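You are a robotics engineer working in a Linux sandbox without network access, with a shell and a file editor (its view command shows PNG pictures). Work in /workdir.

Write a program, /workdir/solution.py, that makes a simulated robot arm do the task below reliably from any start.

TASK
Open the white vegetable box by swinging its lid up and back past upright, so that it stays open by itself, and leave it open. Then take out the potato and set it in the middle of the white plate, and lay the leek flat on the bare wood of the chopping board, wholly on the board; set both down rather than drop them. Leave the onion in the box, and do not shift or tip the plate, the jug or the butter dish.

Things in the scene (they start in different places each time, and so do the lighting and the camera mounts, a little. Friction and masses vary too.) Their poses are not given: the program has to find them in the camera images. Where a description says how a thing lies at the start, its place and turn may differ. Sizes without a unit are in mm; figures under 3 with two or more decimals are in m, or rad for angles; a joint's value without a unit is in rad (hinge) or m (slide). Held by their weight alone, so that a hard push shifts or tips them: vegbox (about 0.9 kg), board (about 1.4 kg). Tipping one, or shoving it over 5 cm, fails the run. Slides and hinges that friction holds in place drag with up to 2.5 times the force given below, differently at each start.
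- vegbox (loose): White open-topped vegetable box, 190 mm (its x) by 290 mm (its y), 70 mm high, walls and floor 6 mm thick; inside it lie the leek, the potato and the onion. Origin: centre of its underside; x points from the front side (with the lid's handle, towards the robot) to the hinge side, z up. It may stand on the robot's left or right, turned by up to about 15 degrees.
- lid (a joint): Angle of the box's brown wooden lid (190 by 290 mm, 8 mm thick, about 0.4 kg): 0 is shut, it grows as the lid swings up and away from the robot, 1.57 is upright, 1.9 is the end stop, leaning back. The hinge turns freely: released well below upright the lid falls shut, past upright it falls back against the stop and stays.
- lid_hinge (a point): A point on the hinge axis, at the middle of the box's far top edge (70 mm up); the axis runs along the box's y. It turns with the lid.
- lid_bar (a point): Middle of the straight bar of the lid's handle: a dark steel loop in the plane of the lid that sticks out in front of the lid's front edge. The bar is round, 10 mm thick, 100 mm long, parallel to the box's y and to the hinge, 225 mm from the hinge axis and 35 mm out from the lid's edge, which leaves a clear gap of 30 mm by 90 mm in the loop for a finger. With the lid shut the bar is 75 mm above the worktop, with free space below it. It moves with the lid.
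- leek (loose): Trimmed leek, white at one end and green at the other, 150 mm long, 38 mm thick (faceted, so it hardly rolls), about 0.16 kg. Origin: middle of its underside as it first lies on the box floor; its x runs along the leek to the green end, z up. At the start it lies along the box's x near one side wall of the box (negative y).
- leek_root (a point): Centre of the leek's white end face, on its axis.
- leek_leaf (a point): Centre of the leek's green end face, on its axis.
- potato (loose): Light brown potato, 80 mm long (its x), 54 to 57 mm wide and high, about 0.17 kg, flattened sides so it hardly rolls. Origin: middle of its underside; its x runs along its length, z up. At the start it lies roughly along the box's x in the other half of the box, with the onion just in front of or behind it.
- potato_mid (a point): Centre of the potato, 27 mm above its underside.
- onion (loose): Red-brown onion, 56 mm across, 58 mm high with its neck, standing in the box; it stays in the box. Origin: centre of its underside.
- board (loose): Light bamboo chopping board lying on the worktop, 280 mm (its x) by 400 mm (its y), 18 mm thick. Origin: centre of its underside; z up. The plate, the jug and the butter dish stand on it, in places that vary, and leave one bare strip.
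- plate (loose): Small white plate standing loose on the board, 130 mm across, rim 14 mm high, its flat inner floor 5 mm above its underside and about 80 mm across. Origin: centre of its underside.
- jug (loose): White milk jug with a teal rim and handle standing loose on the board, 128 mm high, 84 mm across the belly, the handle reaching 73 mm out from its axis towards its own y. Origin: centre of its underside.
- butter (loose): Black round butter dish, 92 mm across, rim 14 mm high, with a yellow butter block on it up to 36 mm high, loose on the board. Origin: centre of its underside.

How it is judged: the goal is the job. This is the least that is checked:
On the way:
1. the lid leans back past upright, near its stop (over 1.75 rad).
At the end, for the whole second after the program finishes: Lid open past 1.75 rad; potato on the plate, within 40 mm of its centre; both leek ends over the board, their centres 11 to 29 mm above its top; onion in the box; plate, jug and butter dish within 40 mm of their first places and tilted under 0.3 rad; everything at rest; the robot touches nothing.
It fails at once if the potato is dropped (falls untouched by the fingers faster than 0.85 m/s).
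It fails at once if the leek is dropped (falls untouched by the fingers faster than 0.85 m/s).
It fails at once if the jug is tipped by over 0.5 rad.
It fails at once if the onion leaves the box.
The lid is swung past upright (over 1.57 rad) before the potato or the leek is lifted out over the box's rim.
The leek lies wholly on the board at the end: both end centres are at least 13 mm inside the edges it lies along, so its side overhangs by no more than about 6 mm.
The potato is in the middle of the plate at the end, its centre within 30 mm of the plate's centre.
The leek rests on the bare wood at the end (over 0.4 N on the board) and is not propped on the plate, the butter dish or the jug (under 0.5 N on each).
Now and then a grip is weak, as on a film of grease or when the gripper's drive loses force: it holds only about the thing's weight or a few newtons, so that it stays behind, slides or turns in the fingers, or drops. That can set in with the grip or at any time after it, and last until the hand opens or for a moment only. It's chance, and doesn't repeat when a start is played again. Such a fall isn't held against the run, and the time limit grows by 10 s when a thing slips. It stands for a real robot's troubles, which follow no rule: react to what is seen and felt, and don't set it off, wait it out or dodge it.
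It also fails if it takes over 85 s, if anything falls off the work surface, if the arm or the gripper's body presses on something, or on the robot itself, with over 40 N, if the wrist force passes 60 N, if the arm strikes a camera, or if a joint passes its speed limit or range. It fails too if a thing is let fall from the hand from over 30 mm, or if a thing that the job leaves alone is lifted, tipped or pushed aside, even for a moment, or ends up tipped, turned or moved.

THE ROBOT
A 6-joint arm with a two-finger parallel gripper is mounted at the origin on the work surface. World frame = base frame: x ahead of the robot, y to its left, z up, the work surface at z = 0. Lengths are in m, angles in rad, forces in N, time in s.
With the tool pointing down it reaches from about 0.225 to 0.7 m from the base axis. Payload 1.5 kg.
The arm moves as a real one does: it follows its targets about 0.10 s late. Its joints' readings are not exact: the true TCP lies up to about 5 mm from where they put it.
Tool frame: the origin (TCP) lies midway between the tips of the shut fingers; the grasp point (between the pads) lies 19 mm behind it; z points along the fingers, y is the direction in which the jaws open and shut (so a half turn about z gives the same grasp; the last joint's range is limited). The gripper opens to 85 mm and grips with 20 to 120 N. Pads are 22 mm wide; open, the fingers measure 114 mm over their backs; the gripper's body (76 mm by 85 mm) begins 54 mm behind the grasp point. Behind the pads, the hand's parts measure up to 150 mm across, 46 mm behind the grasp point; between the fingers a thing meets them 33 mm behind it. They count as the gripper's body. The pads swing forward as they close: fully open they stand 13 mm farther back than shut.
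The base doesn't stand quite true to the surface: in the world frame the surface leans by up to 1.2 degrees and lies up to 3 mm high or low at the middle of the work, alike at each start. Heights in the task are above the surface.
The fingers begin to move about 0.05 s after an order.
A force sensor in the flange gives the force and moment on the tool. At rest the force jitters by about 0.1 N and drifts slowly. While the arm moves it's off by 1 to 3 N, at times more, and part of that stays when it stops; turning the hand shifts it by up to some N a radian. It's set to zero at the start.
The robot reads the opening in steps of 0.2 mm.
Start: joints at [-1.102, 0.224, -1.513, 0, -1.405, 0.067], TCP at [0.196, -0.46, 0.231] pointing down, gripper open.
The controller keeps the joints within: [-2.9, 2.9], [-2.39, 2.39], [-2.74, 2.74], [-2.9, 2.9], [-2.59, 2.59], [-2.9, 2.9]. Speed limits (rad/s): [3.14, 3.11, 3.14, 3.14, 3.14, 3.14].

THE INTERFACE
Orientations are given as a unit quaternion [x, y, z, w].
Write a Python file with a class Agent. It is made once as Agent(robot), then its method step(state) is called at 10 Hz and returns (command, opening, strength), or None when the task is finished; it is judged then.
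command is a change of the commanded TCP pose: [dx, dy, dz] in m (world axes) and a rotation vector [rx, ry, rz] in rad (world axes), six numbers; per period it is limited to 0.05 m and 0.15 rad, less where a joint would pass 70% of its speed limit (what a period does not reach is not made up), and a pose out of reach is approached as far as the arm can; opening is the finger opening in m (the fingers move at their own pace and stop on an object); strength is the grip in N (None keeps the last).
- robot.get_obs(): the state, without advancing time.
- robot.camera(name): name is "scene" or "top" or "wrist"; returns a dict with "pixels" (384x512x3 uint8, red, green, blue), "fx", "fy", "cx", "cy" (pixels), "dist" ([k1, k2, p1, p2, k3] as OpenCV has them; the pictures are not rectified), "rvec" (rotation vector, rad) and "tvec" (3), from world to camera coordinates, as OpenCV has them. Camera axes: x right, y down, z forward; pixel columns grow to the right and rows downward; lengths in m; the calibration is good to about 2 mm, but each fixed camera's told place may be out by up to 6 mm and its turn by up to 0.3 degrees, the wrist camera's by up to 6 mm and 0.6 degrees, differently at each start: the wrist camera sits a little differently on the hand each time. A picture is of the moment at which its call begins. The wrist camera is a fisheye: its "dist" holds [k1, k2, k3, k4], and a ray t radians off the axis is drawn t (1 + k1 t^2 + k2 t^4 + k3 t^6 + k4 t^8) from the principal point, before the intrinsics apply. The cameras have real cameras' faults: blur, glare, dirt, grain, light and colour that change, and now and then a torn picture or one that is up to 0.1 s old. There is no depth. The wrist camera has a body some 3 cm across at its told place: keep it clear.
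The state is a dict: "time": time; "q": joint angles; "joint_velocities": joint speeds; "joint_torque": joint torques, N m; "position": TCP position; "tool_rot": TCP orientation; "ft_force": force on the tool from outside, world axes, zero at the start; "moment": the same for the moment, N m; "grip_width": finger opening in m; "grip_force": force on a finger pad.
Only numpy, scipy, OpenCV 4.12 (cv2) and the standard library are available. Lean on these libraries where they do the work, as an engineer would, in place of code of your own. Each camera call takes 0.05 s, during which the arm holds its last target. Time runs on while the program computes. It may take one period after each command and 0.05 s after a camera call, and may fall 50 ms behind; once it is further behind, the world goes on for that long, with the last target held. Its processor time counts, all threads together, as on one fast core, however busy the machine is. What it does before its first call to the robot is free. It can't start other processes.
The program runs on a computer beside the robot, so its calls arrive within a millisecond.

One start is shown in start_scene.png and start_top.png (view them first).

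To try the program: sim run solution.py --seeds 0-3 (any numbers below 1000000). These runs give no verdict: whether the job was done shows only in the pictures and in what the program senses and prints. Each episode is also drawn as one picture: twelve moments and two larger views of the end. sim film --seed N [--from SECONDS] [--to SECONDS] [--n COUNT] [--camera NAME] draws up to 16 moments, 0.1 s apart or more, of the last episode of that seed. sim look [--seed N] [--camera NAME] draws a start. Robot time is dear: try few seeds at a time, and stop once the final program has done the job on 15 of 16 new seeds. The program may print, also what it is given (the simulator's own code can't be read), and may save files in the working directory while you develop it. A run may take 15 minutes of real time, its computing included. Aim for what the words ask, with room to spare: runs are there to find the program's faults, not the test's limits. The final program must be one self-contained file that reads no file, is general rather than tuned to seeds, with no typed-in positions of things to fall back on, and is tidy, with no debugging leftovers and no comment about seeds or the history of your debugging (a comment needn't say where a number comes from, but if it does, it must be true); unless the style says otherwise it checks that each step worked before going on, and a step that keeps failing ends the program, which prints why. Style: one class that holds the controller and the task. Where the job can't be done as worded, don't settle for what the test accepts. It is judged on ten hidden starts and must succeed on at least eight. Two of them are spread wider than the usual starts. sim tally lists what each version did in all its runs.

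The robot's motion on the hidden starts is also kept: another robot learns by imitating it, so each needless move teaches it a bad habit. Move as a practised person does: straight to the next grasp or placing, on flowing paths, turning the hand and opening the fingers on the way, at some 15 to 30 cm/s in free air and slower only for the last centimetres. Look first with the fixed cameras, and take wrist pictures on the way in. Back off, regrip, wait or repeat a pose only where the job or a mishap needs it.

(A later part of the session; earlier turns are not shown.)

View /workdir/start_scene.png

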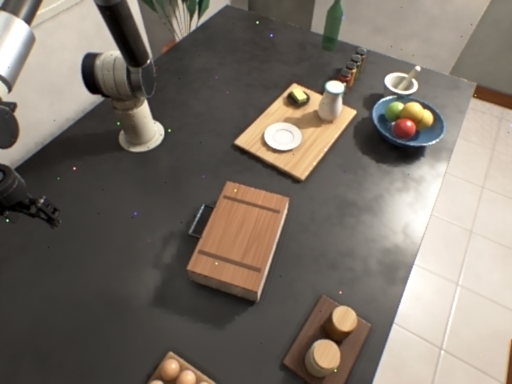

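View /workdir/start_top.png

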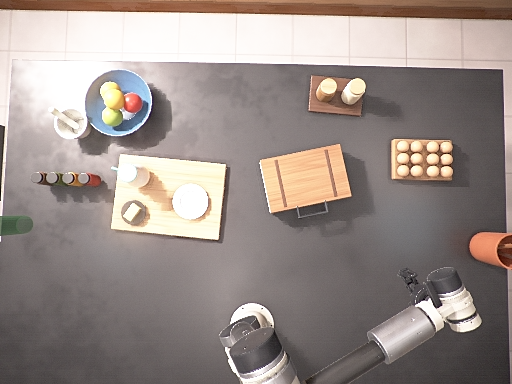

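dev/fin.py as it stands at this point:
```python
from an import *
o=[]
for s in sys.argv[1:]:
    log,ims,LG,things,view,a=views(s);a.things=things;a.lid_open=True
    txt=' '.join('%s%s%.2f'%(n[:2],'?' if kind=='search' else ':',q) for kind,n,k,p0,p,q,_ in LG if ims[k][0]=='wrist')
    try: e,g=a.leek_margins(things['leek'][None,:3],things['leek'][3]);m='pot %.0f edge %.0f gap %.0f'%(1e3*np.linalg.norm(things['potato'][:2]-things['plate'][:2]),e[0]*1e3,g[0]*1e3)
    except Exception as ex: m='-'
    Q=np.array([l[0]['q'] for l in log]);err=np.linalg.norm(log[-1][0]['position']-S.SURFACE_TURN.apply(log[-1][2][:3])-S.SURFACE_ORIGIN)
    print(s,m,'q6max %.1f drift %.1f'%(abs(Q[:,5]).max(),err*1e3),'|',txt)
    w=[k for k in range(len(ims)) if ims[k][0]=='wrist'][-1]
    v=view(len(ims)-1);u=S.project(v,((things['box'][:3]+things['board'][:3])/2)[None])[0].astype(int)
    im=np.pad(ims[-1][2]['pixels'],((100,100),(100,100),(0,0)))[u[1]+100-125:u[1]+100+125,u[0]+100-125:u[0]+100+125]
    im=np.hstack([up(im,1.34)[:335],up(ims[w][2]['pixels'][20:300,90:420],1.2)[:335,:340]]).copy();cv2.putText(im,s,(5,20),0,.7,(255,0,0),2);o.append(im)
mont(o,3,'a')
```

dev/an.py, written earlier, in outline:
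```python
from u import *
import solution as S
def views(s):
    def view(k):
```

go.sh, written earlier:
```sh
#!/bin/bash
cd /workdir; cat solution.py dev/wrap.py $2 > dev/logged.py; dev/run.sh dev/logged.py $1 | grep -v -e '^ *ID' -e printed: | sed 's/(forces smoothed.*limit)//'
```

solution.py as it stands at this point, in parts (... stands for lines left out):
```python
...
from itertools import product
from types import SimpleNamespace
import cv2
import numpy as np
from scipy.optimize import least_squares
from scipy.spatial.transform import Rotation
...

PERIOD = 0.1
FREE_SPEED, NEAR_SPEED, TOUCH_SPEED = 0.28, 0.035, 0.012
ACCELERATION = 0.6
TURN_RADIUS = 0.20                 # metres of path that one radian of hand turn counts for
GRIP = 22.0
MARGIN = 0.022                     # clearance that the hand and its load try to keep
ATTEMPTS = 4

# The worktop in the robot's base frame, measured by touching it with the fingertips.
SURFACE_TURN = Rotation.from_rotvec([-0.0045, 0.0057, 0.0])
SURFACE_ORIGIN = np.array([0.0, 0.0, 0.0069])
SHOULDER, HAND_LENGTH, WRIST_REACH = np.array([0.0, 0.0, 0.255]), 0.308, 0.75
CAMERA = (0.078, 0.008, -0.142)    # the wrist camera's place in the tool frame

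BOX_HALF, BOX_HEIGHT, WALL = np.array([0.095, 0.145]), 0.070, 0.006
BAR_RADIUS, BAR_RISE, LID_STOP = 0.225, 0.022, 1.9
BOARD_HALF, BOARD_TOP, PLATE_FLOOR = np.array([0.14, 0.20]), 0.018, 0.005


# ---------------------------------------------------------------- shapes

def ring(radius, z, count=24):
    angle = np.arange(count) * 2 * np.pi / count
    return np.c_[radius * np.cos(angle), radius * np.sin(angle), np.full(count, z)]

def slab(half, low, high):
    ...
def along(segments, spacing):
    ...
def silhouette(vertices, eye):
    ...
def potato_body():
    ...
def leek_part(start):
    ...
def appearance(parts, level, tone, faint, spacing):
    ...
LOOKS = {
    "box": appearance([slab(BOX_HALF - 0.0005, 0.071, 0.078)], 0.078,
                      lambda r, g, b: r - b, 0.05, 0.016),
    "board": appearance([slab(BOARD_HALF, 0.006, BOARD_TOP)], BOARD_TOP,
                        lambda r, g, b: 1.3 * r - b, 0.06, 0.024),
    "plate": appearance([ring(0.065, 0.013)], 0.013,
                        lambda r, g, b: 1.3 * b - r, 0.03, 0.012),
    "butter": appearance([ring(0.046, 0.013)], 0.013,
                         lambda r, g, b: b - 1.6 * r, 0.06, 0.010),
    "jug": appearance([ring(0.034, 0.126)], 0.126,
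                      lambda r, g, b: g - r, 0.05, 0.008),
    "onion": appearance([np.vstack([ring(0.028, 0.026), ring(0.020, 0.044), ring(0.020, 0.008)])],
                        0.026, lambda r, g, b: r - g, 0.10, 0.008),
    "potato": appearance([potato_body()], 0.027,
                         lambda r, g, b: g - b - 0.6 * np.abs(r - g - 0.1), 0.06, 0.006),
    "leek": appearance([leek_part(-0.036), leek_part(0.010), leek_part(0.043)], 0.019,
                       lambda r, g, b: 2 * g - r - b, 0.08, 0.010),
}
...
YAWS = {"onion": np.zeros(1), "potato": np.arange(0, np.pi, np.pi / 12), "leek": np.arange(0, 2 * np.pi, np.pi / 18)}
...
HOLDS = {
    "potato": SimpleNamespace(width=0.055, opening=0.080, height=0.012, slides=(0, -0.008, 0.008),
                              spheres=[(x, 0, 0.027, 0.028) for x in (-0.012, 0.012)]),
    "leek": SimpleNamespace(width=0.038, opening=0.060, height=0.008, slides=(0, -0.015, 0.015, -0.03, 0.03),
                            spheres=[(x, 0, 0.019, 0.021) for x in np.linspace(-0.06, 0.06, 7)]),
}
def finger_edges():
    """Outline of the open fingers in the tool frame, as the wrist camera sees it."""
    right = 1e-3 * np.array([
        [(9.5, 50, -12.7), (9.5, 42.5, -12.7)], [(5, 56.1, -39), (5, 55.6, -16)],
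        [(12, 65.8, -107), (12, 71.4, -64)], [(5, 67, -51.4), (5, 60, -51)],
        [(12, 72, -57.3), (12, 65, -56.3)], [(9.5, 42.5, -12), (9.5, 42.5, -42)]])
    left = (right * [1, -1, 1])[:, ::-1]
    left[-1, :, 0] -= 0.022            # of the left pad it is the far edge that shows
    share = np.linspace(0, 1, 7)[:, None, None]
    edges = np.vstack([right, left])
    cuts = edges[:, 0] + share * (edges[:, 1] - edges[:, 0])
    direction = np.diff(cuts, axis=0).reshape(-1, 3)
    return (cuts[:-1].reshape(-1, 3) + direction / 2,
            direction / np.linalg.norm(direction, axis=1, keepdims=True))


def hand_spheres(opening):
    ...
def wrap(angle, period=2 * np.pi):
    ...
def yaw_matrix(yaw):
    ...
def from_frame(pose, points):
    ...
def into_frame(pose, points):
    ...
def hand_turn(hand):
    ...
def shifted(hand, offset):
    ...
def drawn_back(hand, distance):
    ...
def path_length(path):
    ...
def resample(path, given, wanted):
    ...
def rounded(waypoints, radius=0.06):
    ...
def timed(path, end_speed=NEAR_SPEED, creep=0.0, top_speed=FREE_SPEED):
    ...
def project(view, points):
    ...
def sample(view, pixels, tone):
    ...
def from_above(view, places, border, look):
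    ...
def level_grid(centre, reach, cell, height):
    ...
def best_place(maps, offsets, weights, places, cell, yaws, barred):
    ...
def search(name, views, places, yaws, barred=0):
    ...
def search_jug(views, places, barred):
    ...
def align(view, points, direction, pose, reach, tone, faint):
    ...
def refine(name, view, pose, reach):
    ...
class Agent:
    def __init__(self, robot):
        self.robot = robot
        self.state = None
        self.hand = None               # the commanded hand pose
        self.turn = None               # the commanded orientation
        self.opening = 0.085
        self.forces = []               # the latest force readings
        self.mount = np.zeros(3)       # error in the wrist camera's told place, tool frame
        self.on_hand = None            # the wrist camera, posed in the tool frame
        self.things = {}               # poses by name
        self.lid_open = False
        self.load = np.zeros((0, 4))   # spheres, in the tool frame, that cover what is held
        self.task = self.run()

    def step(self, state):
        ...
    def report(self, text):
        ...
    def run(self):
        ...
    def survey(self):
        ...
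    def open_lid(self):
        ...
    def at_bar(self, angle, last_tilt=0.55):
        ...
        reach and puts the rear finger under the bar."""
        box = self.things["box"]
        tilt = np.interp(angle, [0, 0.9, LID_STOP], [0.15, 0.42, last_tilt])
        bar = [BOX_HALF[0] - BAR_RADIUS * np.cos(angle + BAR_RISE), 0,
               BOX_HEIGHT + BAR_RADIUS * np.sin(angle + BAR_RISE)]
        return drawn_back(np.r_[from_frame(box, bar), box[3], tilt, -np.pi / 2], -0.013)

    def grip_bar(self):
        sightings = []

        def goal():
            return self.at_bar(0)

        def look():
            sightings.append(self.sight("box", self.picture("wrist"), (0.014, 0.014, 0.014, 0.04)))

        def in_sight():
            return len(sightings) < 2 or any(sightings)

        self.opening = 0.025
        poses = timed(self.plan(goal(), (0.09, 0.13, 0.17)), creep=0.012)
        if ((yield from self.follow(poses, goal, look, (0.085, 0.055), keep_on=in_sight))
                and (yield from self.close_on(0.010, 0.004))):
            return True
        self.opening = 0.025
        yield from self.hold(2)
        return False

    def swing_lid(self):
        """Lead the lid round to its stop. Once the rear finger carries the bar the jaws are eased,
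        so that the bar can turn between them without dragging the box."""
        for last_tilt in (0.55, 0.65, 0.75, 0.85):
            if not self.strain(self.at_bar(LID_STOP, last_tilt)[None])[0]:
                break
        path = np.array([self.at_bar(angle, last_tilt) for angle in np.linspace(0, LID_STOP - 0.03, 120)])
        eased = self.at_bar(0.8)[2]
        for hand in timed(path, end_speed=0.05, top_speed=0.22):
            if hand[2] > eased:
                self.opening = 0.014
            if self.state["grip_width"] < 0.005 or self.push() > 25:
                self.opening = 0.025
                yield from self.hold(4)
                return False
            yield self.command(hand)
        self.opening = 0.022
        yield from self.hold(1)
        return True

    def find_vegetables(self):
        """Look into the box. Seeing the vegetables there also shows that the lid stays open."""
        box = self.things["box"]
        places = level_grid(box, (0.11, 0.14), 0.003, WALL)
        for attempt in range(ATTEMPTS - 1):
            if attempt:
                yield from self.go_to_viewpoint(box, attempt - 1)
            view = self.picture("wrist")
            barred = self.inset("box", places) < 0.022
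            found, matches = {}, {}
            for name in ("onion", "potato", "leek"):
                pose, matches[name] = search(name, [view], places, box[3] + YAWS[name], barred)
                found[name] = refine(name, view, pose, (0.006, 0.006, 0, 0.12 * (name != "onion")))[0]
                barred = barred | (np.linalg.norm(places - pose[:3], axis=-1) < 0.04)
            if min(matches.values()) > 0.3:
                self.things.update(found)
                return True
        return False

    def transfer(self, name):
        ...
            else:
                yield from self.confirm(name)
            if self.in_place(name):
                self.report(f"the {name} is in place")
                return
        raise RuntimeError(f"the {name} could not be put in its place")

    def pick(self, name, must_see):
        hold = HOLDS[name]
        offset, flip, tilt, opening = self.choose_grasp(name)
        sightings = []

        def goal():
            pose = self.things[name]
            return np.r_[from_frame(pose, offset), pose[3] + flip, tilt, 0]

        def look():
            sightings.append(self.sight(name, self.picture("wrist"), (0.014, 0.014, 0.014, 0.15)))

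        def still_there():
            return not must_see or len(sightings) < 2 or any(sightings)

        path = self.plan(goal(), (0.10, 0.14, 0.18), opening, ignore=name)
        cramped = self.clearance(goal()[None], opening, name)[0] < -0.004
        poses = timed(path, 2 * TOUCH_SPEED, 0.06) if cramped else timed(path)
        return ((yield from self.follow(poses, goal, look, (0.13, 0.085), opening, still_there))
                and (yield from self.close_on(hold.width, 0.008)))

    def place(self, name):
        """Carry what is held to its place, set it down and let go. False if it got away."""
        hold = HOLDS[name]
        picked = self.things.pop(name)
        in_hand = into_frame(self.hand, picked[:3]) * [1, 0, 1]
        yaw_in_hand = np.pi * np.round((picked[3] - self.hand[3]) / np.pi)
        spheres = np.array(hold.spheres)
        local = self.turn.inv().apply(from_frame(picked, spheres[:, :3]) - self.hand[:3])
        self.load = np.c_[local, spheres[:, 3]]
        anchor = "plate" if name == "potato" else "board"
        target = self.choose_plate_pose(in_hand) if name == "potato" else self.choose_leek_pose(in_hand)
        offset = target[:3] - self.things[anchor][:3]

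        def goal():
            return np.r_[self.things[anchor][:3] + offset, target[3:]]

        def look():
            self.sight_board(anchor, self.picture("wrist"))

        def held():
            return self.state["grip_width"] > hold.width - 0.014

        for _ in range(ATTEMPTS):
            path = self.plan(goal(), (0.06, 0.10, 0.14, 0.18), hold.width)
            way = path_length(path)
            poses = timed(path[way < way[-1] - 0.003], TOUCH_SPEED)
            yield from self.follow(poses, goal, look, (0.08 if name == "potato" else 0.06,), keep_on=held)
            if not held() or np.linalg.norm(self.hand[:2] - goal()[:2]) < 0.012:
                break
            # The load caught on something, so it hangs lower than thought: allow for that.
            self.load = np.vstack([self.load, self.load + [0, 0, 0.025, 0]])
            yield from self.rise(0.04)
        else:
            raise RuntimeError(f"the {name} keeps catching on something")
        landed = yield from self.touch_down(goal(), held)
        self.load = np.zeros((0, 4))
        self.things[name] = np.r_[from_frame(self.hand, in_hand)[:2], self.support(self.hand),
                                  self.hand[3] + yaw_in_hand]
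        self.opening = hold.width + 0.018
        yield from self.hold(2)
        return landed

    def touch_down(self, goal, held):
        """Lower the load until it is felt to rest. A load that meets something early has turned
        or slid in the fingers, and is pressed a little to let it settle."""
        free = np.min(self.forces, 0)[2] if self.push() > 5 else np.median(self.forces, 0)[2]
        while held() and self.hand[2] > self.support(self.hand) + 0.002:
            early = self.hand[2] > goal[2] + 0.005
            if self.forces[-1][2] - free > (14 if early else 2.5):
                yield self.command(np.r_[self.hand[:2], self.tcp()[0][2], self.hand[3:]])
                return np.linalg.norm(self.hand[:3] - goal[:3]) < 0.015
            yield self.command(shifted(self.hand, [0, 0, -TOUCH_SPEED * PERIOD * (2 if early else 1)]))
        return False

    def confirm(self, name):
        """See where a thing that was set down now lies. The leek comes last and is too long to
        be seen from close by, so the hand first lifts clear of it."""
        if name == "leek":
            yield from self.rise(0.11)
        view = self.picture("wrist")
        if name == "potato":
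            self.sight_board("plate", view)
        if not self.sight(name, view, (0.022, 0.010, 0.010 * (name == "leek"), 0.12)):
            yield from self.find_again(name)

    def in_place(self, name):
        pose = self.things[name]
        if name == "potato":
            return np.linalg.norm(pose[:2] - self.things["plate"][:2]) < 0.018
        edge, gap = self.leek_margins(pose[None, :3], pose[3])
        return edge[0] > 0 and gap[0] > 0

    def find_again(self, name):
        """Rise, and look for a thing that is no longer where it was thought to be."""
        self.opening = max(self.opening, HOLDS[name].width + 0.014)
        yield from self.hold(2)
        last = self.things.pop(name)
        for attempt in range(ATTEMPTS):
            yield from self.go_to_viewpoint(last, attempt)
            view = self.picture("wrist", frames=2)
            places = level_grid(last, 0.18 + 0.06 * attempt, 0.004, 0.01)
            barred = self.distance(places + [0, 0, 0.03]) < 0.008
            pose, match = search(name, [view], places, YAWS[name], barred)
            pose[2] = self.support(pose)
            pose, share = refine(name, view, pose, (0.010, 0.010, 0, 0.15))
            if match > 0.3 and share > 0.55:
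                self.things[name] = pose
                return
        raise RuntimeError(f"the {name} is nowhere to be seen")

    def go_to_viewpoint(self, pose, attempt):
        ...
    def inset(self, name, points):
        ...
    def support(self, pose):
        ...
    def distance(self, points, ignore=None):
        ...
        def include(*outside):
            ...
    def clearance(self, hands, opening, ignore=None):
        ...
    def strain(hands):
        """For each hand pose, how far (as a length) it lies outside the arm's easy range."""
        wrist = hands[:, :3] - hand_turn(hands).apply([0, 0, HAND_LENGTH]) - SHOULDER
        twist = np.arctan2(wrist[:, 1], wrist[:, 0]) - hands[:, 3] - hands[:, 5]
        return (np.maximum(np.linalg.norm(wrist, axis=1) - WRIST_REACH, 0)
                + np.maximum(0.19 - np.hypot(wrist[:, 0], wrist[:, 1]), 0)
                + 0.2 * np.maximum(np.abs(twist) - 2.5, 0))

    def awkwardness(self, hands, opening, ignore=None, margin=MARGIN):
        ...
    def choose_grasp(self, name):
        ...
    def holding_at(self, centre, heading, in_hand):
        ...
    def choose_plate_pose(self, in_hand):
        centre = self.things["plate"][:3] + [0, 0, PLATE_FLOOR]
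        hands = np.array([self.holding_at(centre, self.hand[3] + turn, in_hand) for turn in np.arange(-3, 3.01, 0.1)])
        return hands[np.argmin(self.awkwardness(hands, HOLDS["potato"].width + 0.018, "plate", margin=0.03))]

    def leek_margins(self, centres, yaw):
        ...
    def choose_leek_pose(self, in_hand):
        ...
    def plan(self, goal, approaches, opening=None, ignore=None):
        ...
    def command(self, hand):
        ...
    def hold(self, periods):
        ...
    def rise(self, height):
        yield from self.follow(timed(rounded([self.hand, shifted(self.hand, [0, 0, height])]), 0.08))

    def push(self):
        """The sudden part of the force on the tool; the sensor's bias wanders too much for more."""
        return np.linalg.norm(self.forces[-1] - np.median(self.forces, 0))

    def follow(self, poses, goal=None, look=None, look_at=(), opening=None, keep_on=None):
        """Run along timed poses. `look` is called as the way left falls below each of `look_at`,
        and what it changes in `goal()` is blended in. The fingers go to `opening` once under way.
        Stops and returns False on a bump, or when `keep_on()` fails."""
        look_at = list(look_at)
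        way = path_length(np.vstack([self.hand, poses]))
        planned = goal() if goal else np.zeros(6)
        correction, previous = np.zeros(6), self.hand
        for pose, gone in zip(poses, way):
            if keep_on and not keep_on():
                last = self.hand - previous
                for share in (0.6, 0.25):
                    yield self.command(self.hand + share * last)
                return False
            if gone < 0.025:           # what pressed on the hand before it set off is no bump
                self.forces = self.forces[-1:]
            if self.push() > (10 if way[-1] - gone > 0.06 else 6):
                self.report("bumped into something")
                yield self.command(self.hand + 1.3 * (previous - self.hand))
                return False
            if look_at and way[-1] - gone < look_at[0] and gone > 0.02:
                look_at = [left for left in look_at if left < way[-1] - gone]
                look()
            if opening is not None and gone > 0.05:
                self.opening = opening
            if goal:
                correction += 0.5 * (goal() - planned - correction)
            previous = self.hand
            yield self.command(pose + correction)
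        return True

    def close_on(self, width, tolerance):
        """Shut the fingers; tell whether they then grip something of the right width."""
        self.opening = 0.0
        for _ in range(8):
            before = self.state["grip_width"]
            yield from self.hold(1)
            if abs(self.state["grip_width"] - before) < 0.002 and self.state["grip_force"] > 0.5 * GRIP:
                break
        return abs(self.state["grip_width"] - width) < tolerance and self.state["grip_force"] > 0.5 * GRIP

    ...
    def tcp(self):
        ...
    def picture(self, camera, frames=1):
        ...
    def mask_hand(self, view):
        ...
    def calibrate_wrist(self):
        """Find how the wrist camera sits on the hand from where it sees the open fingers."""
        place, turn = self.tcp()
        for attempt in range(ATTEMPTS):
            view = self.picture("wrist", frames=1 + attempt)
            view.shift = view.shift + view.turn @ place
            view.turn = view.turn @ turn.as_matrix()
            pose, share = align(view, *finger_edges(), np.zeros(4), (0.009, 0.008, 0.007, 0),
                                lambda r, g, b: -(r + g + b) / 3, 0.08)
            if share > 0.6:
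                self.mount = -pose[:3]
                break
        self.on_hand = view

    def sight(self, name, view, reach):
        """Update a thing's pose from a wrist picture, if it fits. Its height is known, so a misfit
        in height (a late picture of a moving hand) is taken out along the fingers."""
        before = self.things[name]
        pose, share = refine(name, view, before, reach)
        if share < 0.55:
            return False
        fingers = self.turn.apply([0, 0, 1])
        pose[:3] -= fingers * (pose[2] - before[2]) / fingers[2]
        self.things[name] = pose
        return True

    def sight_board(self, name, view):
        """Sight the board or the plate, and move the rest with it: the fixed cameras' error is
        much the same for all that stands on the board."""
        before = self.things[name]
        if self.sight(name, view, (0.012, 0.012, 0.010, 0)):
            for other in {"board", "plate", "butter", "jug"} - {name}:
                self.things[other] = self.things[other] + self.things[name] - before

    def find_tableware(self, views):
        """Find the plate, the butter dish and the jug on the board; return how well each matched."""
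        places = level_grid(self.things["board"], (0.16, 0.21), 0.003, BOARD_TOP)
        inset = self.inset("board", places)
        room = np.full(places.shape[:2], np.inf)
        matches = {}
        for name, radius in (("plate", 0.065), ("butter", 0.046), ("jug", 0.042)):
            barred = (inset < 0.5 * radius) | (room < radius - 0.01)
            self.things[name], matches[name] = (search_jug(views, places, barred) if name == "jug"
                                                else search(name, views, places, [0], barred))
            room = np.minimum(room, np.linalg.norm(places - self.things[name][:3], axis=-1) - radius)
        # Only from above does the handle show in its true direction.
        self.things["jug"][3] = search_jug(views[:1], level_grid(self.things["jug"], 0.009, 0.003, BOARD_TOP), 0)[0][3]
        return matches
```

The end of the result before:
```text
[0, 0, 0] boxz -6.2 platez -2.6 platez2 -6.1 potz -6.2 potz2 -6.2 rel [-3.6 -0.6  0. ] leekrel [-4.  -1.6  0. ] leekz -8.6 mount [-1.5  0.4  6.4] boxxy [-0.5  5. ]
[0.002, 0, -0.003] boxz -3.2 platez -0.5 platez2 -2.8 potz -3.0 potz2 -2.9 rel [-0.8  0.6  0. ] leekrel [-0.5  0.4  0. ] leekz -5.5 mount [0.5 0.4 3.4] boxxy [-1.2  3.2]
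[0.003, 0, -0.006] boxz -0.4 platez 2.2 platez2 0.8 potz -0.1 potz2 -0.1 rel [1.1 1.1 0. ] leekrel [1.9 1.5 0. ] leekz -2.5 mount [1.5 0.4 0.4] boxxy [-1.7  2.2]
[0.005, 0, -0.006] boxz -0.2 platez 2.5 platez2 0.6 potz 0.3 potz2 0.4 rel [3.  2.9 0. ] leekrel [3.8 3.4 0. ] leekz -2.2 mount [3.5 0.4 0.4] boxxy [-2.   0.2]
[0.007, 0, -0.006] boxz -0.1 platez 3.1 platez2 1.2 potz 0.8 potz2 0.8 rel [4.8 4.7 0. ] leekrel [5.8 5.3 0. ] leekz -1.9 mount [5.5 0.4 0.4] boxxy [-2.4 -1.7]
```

```bash
cd /workdir; python3 - <<'E'
s=open('solution.py').read()
def rep(a,b):
    global s
    assert s.count(a)==1,a
    s=s.replace(a,b)
def block(a,b,new):
    global s
    i=s.index(a);j=s.index(b,i);s=s[:i]+new+s[j:]
block('        [(9.5, 50, -12.7)','    left = (right','''        [(11.5, 50, -18.7), (11.5, 42.5, -18.7)], [(7, 56.1, -45), (7, 55.6, -22)],
        [(14, 65.8, -113), (14, 71.4, -70)], [(7, 67, -57.4), (7, 60, -57)],
        [(14, 72, -63.3), (14, 65, -62.3)], [(11.5, 42.5, -18), (11.5, 42.5, -48)]])
''')
rep("(0.009, 0.008, 0.007, 0)","(0.008, 0.008, 0.007, 0)")
rep("0.2 * np.maximum(np.abs(twist) - 2.5, 0)","0.3 * np.maximum(np.abs(twist) - 2.4, 0)")
block('    def grip_bar(self):','    def swing_lid','''    def grip_bar(self):
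        """Take the handle's bar, the front finger going down through the loop."""
        self.opening = 0.025
        poses = timed(self.plan(self.at_bar(0), (0.09, 0.13, 0.17)), creep=0.012)
        arrived = yield from self.follow(poses, goal=lambda: self.at_bar(0), look_at=0.075,
                                         look=lambda: self.glance("box", (0.016, 0.016, 0.014, 0.04)))
        if arrived and (yield from self.close_on(0.010, 0.004)):
            return True
        self.opening = 0.025
        yield from self.hold(2)
        return False

''')
block('    def pick(self, name','    def confirm(self','''    def pick(self, name, must_see):
        offset, flip, tilt, opening = self.choose_grasp(name)

        def goal():
            pose = self.things[name]
            return np.r_[from_frame(pose, offset), pose[3] + flip, tilt, 0]

        def look():
            return self.glance(name, (0.014, 0.014, 0.014, 0.15)) or not must_see

        path = self.plan(goal(), (0.11, 0.14, 0.18), opening, ignore=name)
        cramped = self.clearance(goal()[None], opening, name)[0] < -0.004
        poses = timed(path, 2 * TOUCH_SPEED, 0.06) if cramped else timed(path)
        return ((yield from self.follow(poses, goal=goal, look=look, look_at=0.09, opening=opening))
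                and (yield from self.close_on(HOLDS[name].width, 0.008)))

    def place(self, name):
        """Carry what is held to its place, set it down and let go. False if it got away."""
        hold = HOLDS[name]
        grasp, picked = self.hand, self.things.pop(name)
        in_hand = into_frame(grasp, picked[:3]) * [1, 0, 1]
        spheres = np.array(hold.spheres)
        local = self.turn.inv().apply(from_frame(picked, spheres[:, :3]) - grasp[:3])
        self.load = np.c_[local, spheres[:, 3]]
        self.loosened = False
        anchor = "plate" if name == "potato" else "board"
        target = self.choose_plate_pose(in_hand) if name == "potato" else self.choose_leek_pose(in_hand)
        offset = target[:3] - self.things[anchor][:3]

        def goal():
            return np.r_[self.things[anchor][:3] + offset, target[3:]]

        def look():
            self.glance(anchor, (0.012, 0.012, 0.010, 0))
            return True

        def held():
            return self.state["grip_width"] > hold.width - 0.010

        def barely_lifted():
            return np.linalg.norm(self.hand[:3] - grasp[:3]) < 0.055

        def secure():
            self.loosened |= self.state["grip_force"] < 0.5 * GRIP
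            return held() and not (self.loosened and barely_lifted())

        landed = False
        for _ in range(ATTEMPTS):
            path = self.plan(goal(), (0.06, 0.10, 0.14, 0.18), hold.width)
            way = path_length(path)
            yield from self.follow(timed(path[way < way[-1] - 0.003], TOUCH_SPEED), goal=goal, look=look,
                                   look_at=0.075, keep_on=secure)
            if not held():
                break
            if np.linalg.norm(self.hand[:2] - goal()[:2]) < 0.012:
                landed = yield from self.touch_down(goal(), held)
                break
            if self.loosened and np.linalg.norm(self.hand[:2] - grasp[:2]) < 0.012:
                self.report(f"the grip on the {name} is weak; gripping it afresh")
                if not (yield from self.regrip(grasp, hold.width, held)):
                    break
            else:                      # it caught on something, so it hangs lower than thought
                self.load = np.vstack([self.load, self.load + [0, 0, 0.025, 0]])
                yield from self.rise(0.04)
        else:
            raise RuntimeError(f"the {name} cannot be carried to its place")
        self.load = np.zeros((0, 4))
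        self.loosened = False
        self.things[name] = np.r_[from_frame(self.hand, in_hand)[:2], self.support(self.hand),
                                  self.hand[3] + np.pi * np.round((picked[3] - grasp[3]) / np.pi)]
        self.opening = hold.width + RELEASE
        yield from self.hold(2)
        return landed

    def regrip(self, grasp, width, held):
        """Put the load back where it was taken, open the fingers and shut them again."""
        yield from self.touch_down(grasp, held)
        if not held():
            return False
        self.opening = width + 0.012
        self.loosened = False
        yield from self.hold(1)
        return (yield from self.follow(timed(rounded([self.hand, grasp])))) and (yield from self.close_on(width, 0.008))

    def touch_down(self, goal, held):
        """Lower the load until it is felt to rest. A load that meets something early has turned
        or slid in the fingers, and is pressed a little to let it settle."""
        free = np.min(self.forces, 0)[2] if self.push() > 5 else np.median(self.forces, 0)[2]
        while held() and self.hand[2] > goal[2] - 0.006:
            early = self.hand[2] > goal[2] + 0.005
            if self.forces[-1][2] - free > (12 if early else 2.5):
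                yield self.command(np.r_[self.hand[:2], self.tcp()[0][2], self.hand[3:]])
                return self.hand[2] < goal[2] + 0.015
            yield self.command(shifted(self.hand, [0, 0, -TOUCH_SPEED * PERIOD * (2 if early else 1)]))
        return False

''')
rep('''        view = self.picture("wrist")
        if name == "potato":
            self.sight_board("plate", view)
        if not self.sight(name, view, (0.022, 0.010, 0.010 * (name == "leek"), 0.12)):
            yield from self.find_again(name)
''','''        for _ in range(2):
            view = self.picture("wrist")
            self.sight("plate" if name == "potato" else "board", view, (0.012, 0.012, 0.008, 0))
            if self.sight(name, view, (0.022, 0.010, 0.008, 0.12)):
                return
        yield from self.find_again(name)
''')
s=s.replace('width + 0.018','width + RELEASE')
rep('''ATTEMPTS = 4
''','''RELEASE = 0.018                    # how much wider than a thing the fingers open to let it go
ATTEMPTS = 4
''')
rep('''        self.task = self.run()
''','''        self.loosened = False          # the grip on the load has been felt to weaken
        self.task = self.run()
''')
block('    def follow(self','    def close_on','''    def follow(self, poses, goal=None, look=None, look_at=0.0, opening=None, keep_on=None):
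        """Run along timed poses. `look` is called once the way left is under `look_at`, and what
        it changes in `goal()` is blended in. The fingers go to `opening` once under way.
        Stops and returns False on a bump, or when `look()` or `keep_on()` says no."""
        poses = np.vstack([self.hand, poses])
        way, ticks = path_length(poses), np.arange(len(poses))
        planned = goal() if goal else None
        correction, last, tick = np.zeros(6), np.zeros(6), 0.0
        while tick < ticks[-1]:
            gone = np.interp(tick, ticks, way)
            left = way[-1] - gone
            if gone < 0.025:           # what pressed on the hand before it set off is no bump
                self.forces = self.forces[-1:]
            if self.push() > (10 if left > 0.06 else 6):
                self.report("bumped into something")
                yield self.command(self.hand - 1.3 * last)
                return False
            go_on = keep_on is None or keep_on()
            if go_on and look and left < look_at and gone > 0.01:
                go_on, look = look(), None
            if not go_on:
                for share in (0.5, 0.15):
                    yield self.command(self.hand + share * last)
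                return False
            if opening is not None and gone > 0.05:
                self.opening = opening
            if goal:
                correction += 0.45 * (goal() - planned - correction)
            tick += 1
            if self.loosened:          # the load may have slid down, and would land early
                tick = min(tick, np.interp(gone + PERIOD * (0.022 + 4 * max(left - 0.025, 0)), way, ticks))
            hand = resample(poses, ticks, [tick])[0] + correction
            last = hand - self.hand
            yield self.command(hand)
        return True

''')
block('        self.things[name] = pose\n        return True\n\n    def sight_board','    def find_tableware','''        if name in BOARD_THINGS:       # the fixed cameras' error is much the same for all of these
            for other in BOARD_THINGS:
                self.things[other] = self.things[other] + (pose - before) * [1, 1, 0, 0]
        else:
            self.things[name] = pose
        return True

    def glance(self, name, reach):
        """Sight a thing on the move. A misfit or a jump may be the picture's fault, so it gets a second one."""
        before = self.things[name]
        seen = self.sight(name, self.picture("wrist"), reach)
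        if not seen or np.linalg.norm(self.things[name][:2] - before[:2]) > 0.005:
            seen |= self.sight(name, self.picture("wrist"), reach)
        return seen

''')
rep('''np.array([0.14, 0.20]), 0.018, 0.005
''','''np.array([0.14, 0.20]), 0.018, 0.005
BOARD_THINGS = ("board", "plate", "butter", "jug")
''')
open('solution.py','w').write(s)
E
cat > dev/drop2.py <<'E'

_Logged=Agent
class Agent(_Logged):
    """lets the bar go once early in the swing, and each vegetable once over the board"""
    done=None;left=0
    def step(s,st):
        c=super().step(st)
        if s.done is None: s.done=set()
        if c is None: return c
        if not s.lid_open and s.opening==0 and s.hand[2]>.085 and 'lid' not in s.done:
            s.done.add('lid');s.left=2;print('LET GO lid',round(st['time'],1))
        if len(s.load):
            key=len(s.load)>2
            if key not in s.done and s.inset('board',s.hand[:3])>(0.02 if key else -0.01):
                s.done.add(key);s.left=2;print('LET GO',round(st['time'],1),s.hand[:3].round(3))
        if s.left:
            s.left-=1;return c[0],st['grip_width']+.004,c[2]
        return c
E
dev/go.sh 0,15,17,21 dev/drop2.py; cd dev; python3 fin.py 0 15 17 21
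```

View /workdir/pics/a.png

```text
seed 0: ran (36.9 s)
  peaks : {'wrist_N': 13.76, 'joint_speed': 0.36}
    LET GO lid 3.3
    4.1 s: the lid did not open
    8.4 s: the lid is open
    LET GO 13.2 [0.503 0.12  0.107]
    14.0 s: the potato slipped
    23.1 s: the potato is in place
    LET GO 29.1 [0.437 0.147 0.083]
    29.9 s: the leek slipped
    35.2 s: the leek is in place
    35.5 s: done
seed 15: ran (37.73 s, 0.08 s of it while the program computed)
  peaks : {'wrist_N': 18.92, 'joint_speed': 0.42}
    LET GO lid 3.4
    4.2 s: the lid did not open
    8.6 s: the lid is open
    LET GO 13.2 [0.49  0.046 0.112]
    14.0 s: the potato slipped
    21.7 s: the potato is in place
    LET GO 27.9 [0.378 0.098 0.092]
    28.8 s: the leek slipped
    36.1 s: the leek is in place
    36.3 s: done
seed 17: ran (30.75 s)
  peaks : {'wrist_N': 10.21, 'joint_speed': 0.32}
    LET GO lid 3.3
    4.1 s: the lid did not open
    8.4 s: the lid is open
    LET GO 13.2 [0.542 0.111 0.108]
    13.9 s: the potato slipped
    20.9 s: the potato is in place
    LET GO 26.9 [0.417 0.144 0.084]
    27.8 s: the leek slipped
    29.1 s: the leek is in place
    29.4 s: done
seed 21: ran (37.89 s, 0.09 s of it while the program computed)
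  peaks : {'wrist_N': 14.37, 'joint_speed': 0.37}
    LET GO lid 3.0
    3.8 s: the lid did not open
    8.1 s: the lid is open
    LET GO 13.2 [0.491 0.122 0.106]
    14.0 s: the potato slipped
    21.2 s: the potato is in place
    LET GO 28.4 [0.443 0.166 0.089]
    29.2 s: the leek slipped
    36.2 s: the leek is in place
    36.5 s: done
seed 0 drawn, picture: /workdir/pics/film_50_0.png
seed 15 drawn, picture: /workdir/pics/film_50_15.png
seed 17 drawn, picture: /workdir/pics/film_50_17.png
seed 21 drawn, picture: /workdir/pics/film_50_21.png
4 run
0 pot 4 edge 40 gap 17 q6max 1.5 drift 0.7 | bo:0.97 bo:0.98 on?0.58 on:1.00 po?0.59 po:0.91 le?0.47 le:0.68 po:0.86 po:0.88 po?0.45 po:0.51 po?0.40 po:0.52 po?0.53 po:0.78 po:0.47 po:0.44 pl:0.66 pl:1.00 po:0.82 le:0.66 bo:0.76 le?0.34 le:0.40 le?0.39 le:0.42 le?0.40 le:0.37 le?0.48 le:0.59
15 pot 3 edge 36 gap 35 q6max 2.0 drift 1.0 | bo:0.97 bo:0.97 bo:0.97 bo:0.97 on?0.69 on:1.00 po?0.72 po:1.00 le?0.65 le:0.88 po:1.00 po?0.77 po:0.98 po:1.00 po:1.00 pl:0.15 pl:0.29 pl:1.00 po:0.93 le:0.89 bo:0.96 le?0.53 le:0.80 le:0.71 bo:0.96 bo:1.00 le:0.74
17 pot 4 edge 40 gap 27 q6max 1.7 drift 0.6 | bo:1.00 bo:0.97 on?0.71 on:0.92 po?0.71 po:1.00 le?0.71 le:0.99 po:1.00 po?0.75 po:1.00 po:1.00 pl:0.22 pl:0.15 pl:1.00 po:0.97 le:0.95 bo:0.89 le?0.71 le:0.95
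21 pot 13 edge 17 gap 27 q6max 2.0 drift 0.7 | bo:0.97 bo:0.93 on?0.72 on:1.00 po?0.72 po:1.00 le?0.68 le:0.96 po:1.00 po?0.77 po:1.00 po:1.00 pl:0.07 pl:0.07 pl:1.00 po:0.84 le:0.95 bo:0.85 le?0.72 le:0.89 le:0.96 bo:0.90 bo:0.89 le:0.95
```

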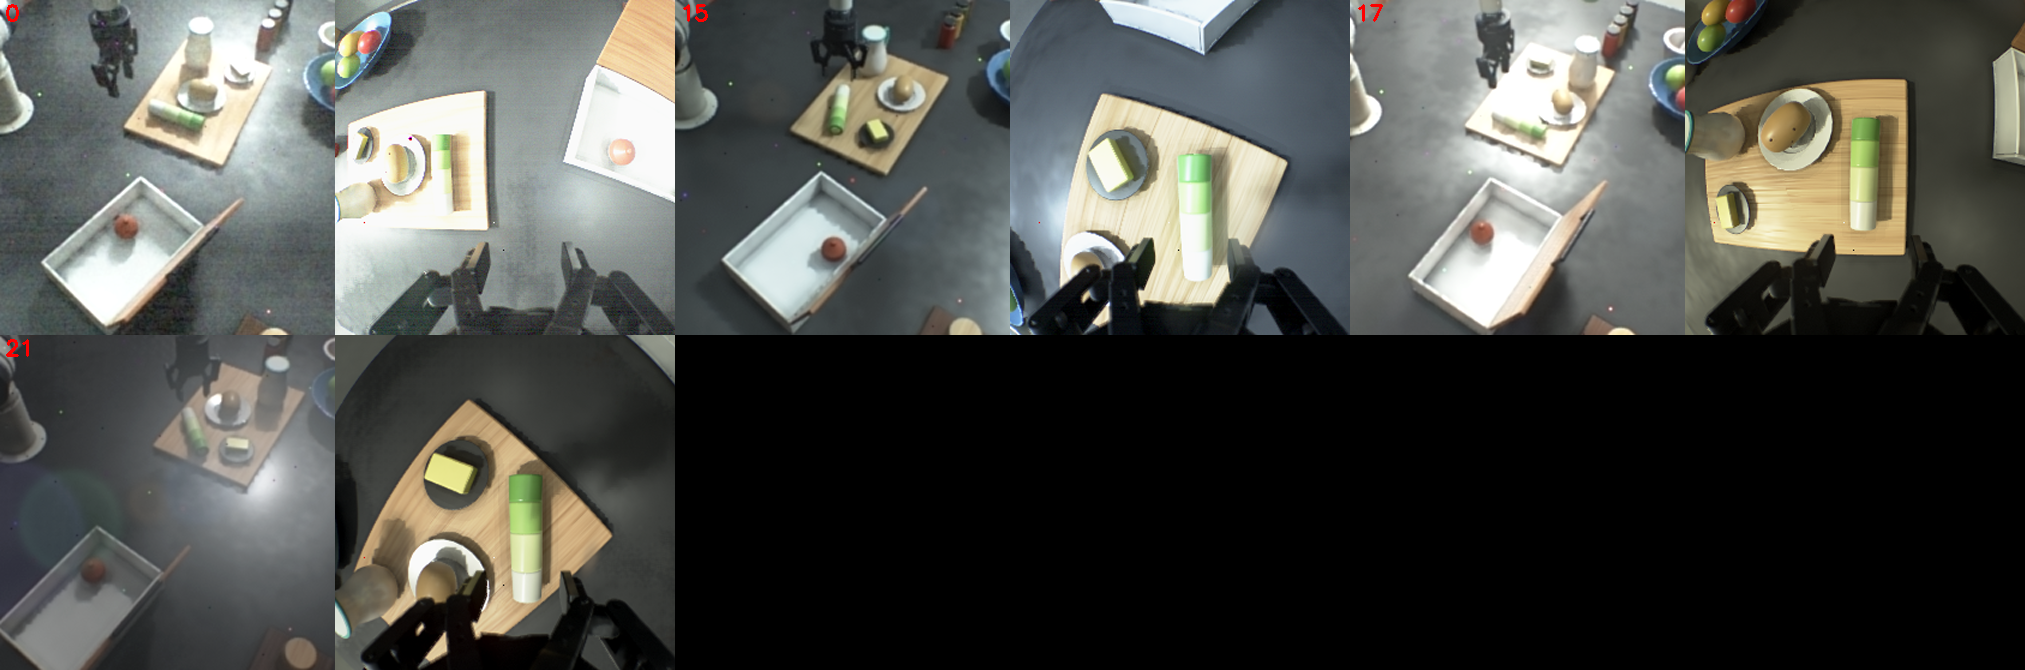

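```bash
cd /workdir/dev; python3 - <<'E'
from an import *
log,ims,LG,things,view,a=views(0);o=[]
for kind,n,k,p0,p,q,_ in LG:
    if kind=='refine' and ims[k][0]=='wrist' and n in('potato','leek') and ims[k][1]['time']>9:
        print(n,ims[k][1]['time'],p,q)
        v=view(k);u=S.project(v,p[None,:3])[0].astype(int)
        im=draw(S,v,{n:p},2.5)[max(0,int(u[1]*2.5)-200):,max(0,int(u[0]*2.5)-125):][:330,:250]
        t=S.LOOKS[n].tone(*cv2.split(v.colour));t=up(np.uint8(np.clip(t*400+80,0,255)),2.5)[max(0,int(u[1]*2.5)-200):,max(0,int(u[0]*2.5)-125):][:330,:250]
        o+=[im,t]
mont(o,8,'a')
E
```

View /workdir/pics/a.png

```text
potato 10.5 [ 0.5716 -0.1518  0.0009 -0.1768] 0.8604651162790697
potato 10.5 [ 0.5717 -0.1519  0.0018 -0.1906] 0.8837209302325582
potato 15.2 [0.5181 0.1487 0.018  0.0195] 0.5116279069767442
potato 16.4 [0.3874 0.3615 0.018  0.5932] 0.5238095238095238
potato 17.6 [0.5148 0.1534 0.018  0.155 ] 0.782608695652174
potato 19.0 [0.5181 0.1491 0.0214 0.268 ] 0.4666666666666667
potato 19.0 [0.5178 0.1496 0.0211 0.2825] 0.4418604651162791
potato 23.05 [0.4558 0.2967 0.0215 0.1798] 0.8181818181818182
leek 25.8 [ 0.5082 -0.2696 -0.0023 -0.1951] 0.6623376623376623
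leek 31.2 [0.4319 0.1655 0.018  0.0854] 0.4
leek 32.4 [0.4316 0.1769 0.018  0.3553] 0.4225352112676056
leek 33.6 [0.4331 0.1634 0.018  0.1034] 0.36619718309859156
leek 35.2 [0.4286 0.1944 0.018  0.0762] 0.5945945945945946
```

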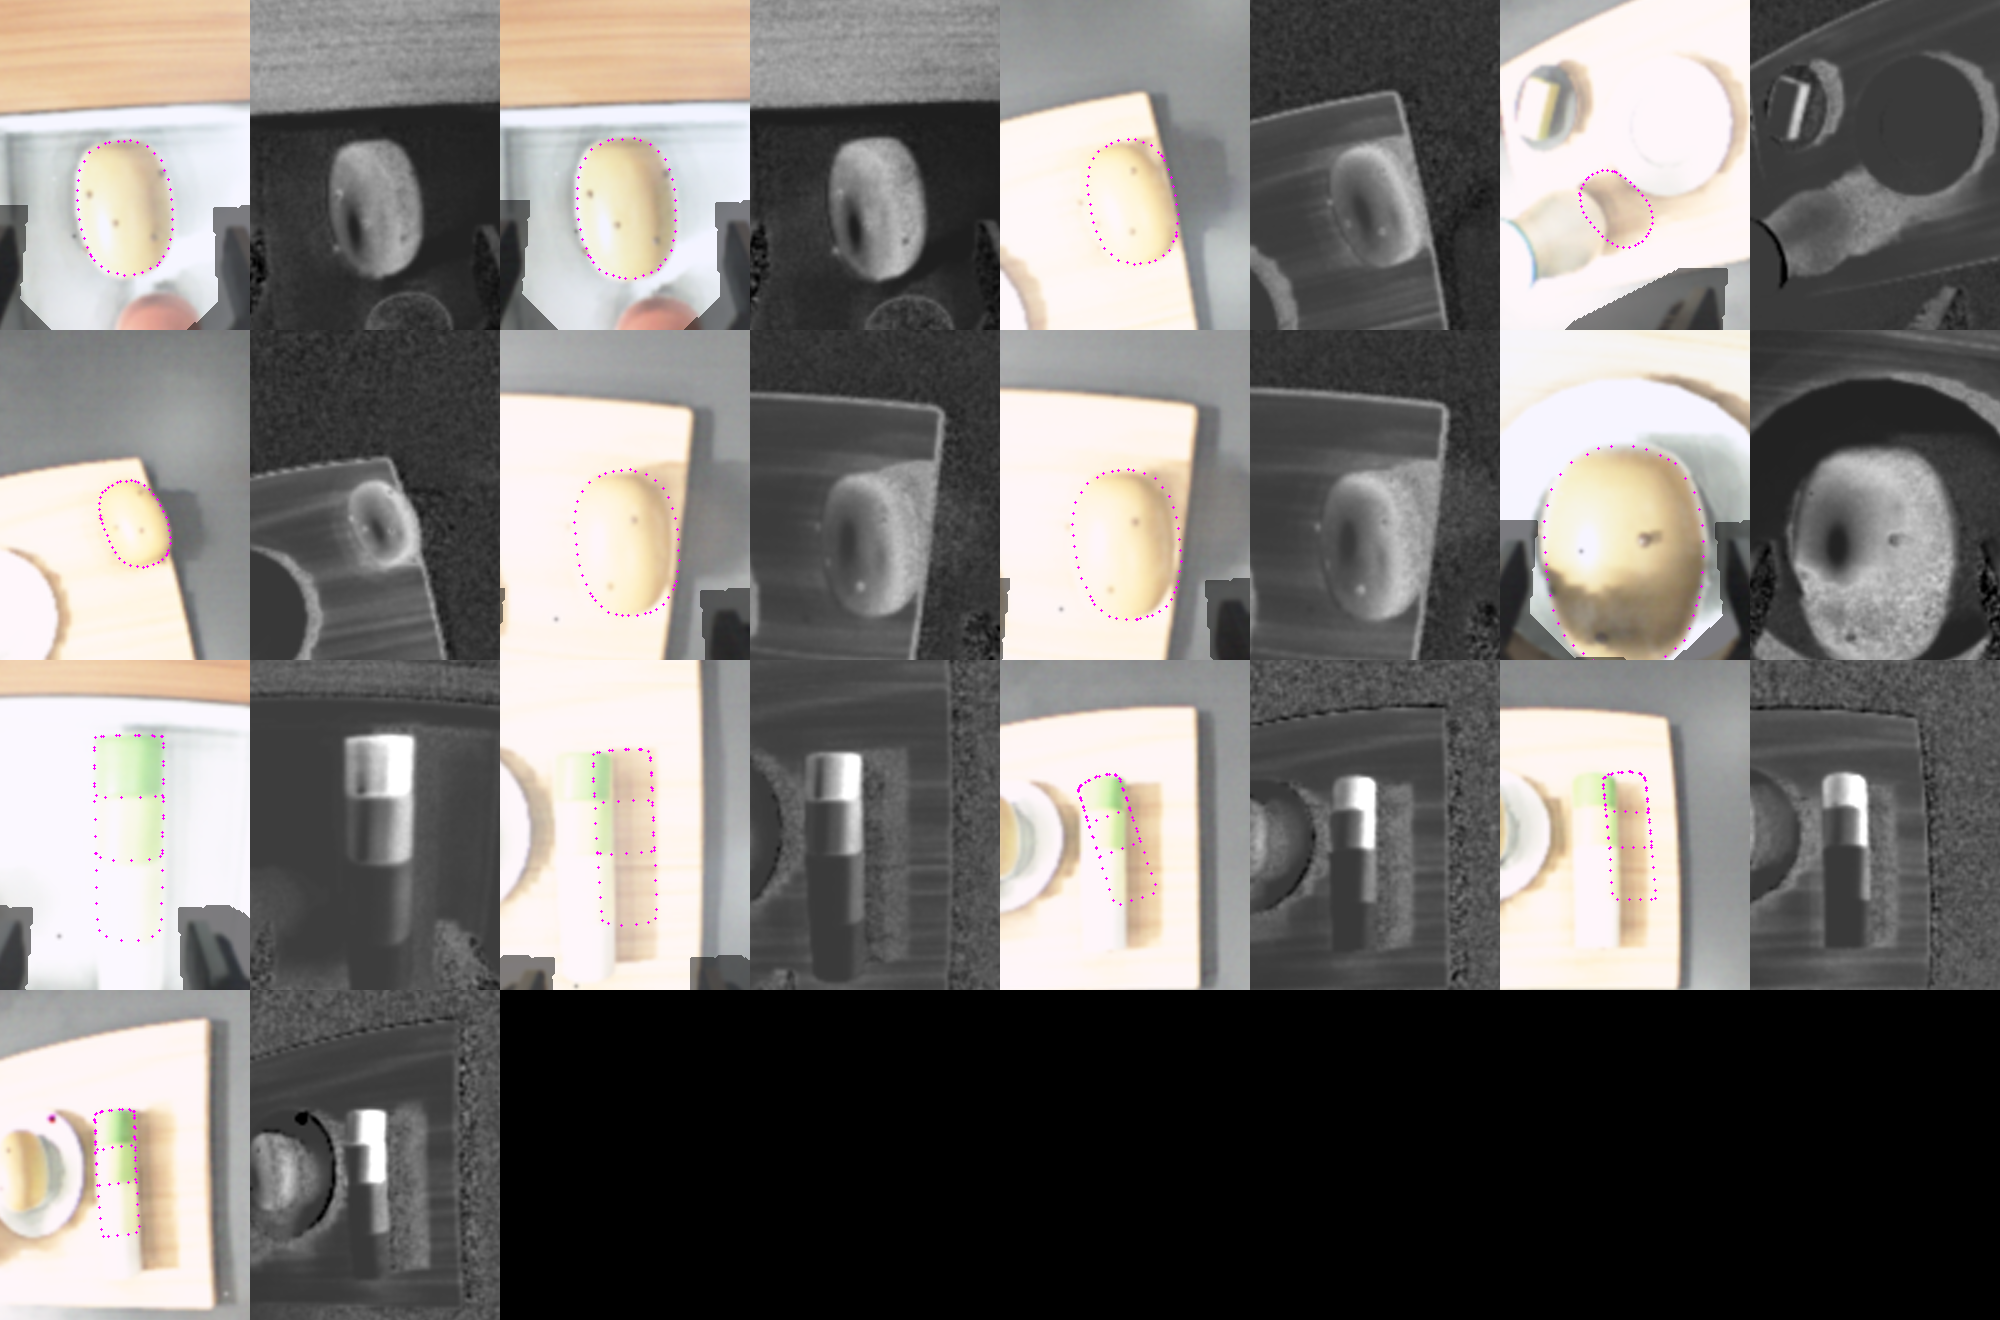

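```bash
cd /workdir/dev; python3 - <<'E'
from an import *
cases=[]
for s in (0,4,5,6,7,8,9,10,11,12,13,15,17,21):
    log,ims,LG,things,view,a=views(s)
    if s in range(6,14): a.mount=a.mount  # recomputed with the current model
    for kind,n,k,p0,p,q,r in LG:
        if kind=='refine' and n=='leek':
            t=p.copy();t[2]=p0[2]
            if s==0 and ims[k][1]['time']>30: t=np.array([0.4286,0.1944,0.018,0.0762])
            cases.append((s,view(k),t))
for nm,tone,f in [('old',lambda r,g,b:2*g-r-b,.08),('a',lambda r,g,b:g-r+.5*(g-b),.05),('b',lambda r,g,b:g-r+.3*(g-b),.04),('c',lambda r,g,b:g-r+.3*(g-b),.03),('d',lambda r,g,b:g-r+.5*(g-b),.035)]:
    S.LOOKS['leek'].tone=tone;S.LOOKS['leek'].faint=f;R=[]
    for s,v,t in cases:
        pl=S.level_grid(t,.06,.004,t[2]);p,m=S.search('leek',[v],pl,S.YAWS['leek']);p,q=S.refine('leek',v,p,(.01,.01,0,.15))
        R.append((s,m,q,1e3*np.linalg.norm(p[:2]-t[:2]),abs(S.wrap(p[3]-t[3]))))
    R=np.array(R);print(nm,'med',np.median(R,0)[1:].round(2),'min',R[R[:,0]>0].min(0)[1:3].round(2),'max',R[R[:,0]>0].max(0)[3:].round(2));print(R[R[:,0]==0][:,1:].round(2).tolist())
E
```

```text
old med [0.62 0.89 1.39 0.  ] min [0.5  0.51] max [10.64  0.18]
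[[0.48, 0.68, 0.33, 0.01], [0.48, 0.65, 1.01, 0.01], [0.34, 0.4, 29.12, 0.01], [0.39, 0.42, 25.79, 0.39], [0.4, 0.37, 31.23, 0.03], [0.48, 0.62, 0.24, 0.0]]
a med [0.64 0.9  1.4  0.  ] min [0.49 0.34] max [13.3   0.25]
[[0.48, 0.68, 0.37, 0.01], [0.48, 0.65, 1.0, 0.01], [0.39, 0.64, 1.31, 0.02], [0.46, 0.66, 0.28, 0.01], [0.45, 0.68, 1.38, 0.0], [0.5, 0.59, 0.25, 0.0]]
b med [0.64 0.9  1.39 0.  ] min [0.48 0.35] max [18.48  0.31]
[[0.47, 0.68, 0.4, 0.01], [0.46, 0.65, 0.98, 0.01], [0.45, 0.75, 1.33, 0.02], [0.52, 0.72, 0.22, 0.01], [0.52, 0.68, 1.17, 0.01], [0.55, 0.77, 0.42, 0.0]]
c med [0.67 0.91 1.4  0.  ] min [0.51 0.35] max [22.16  0.35]
[[0.52, 0.68, 0.37, 0.01], [0.51, 0.65, 0.98, 0.01], [0.49, 0.77, 1.34, 0.02], [0.57, 0.75, 0.19, 0.01], [0.56, 0.69, 1.15, 0.01], [0.59, 0.81, 0.43, 0.0]]
d med [0.68 0.91 1.4  0.  ] min [0.54 0.47] max [12.88  0.21]
[[0.54, 0.71, 0.39, 0.01], [0.53, 0.68, 1.0, 0.01], [0.43, 0.71, 1.32, 0.02], [0.5, 0.66, 0.35, 0.01], [0.49, 0.68, 1.36, 0.0], [0.55, 0.7, 0.33, 0.0]]
```

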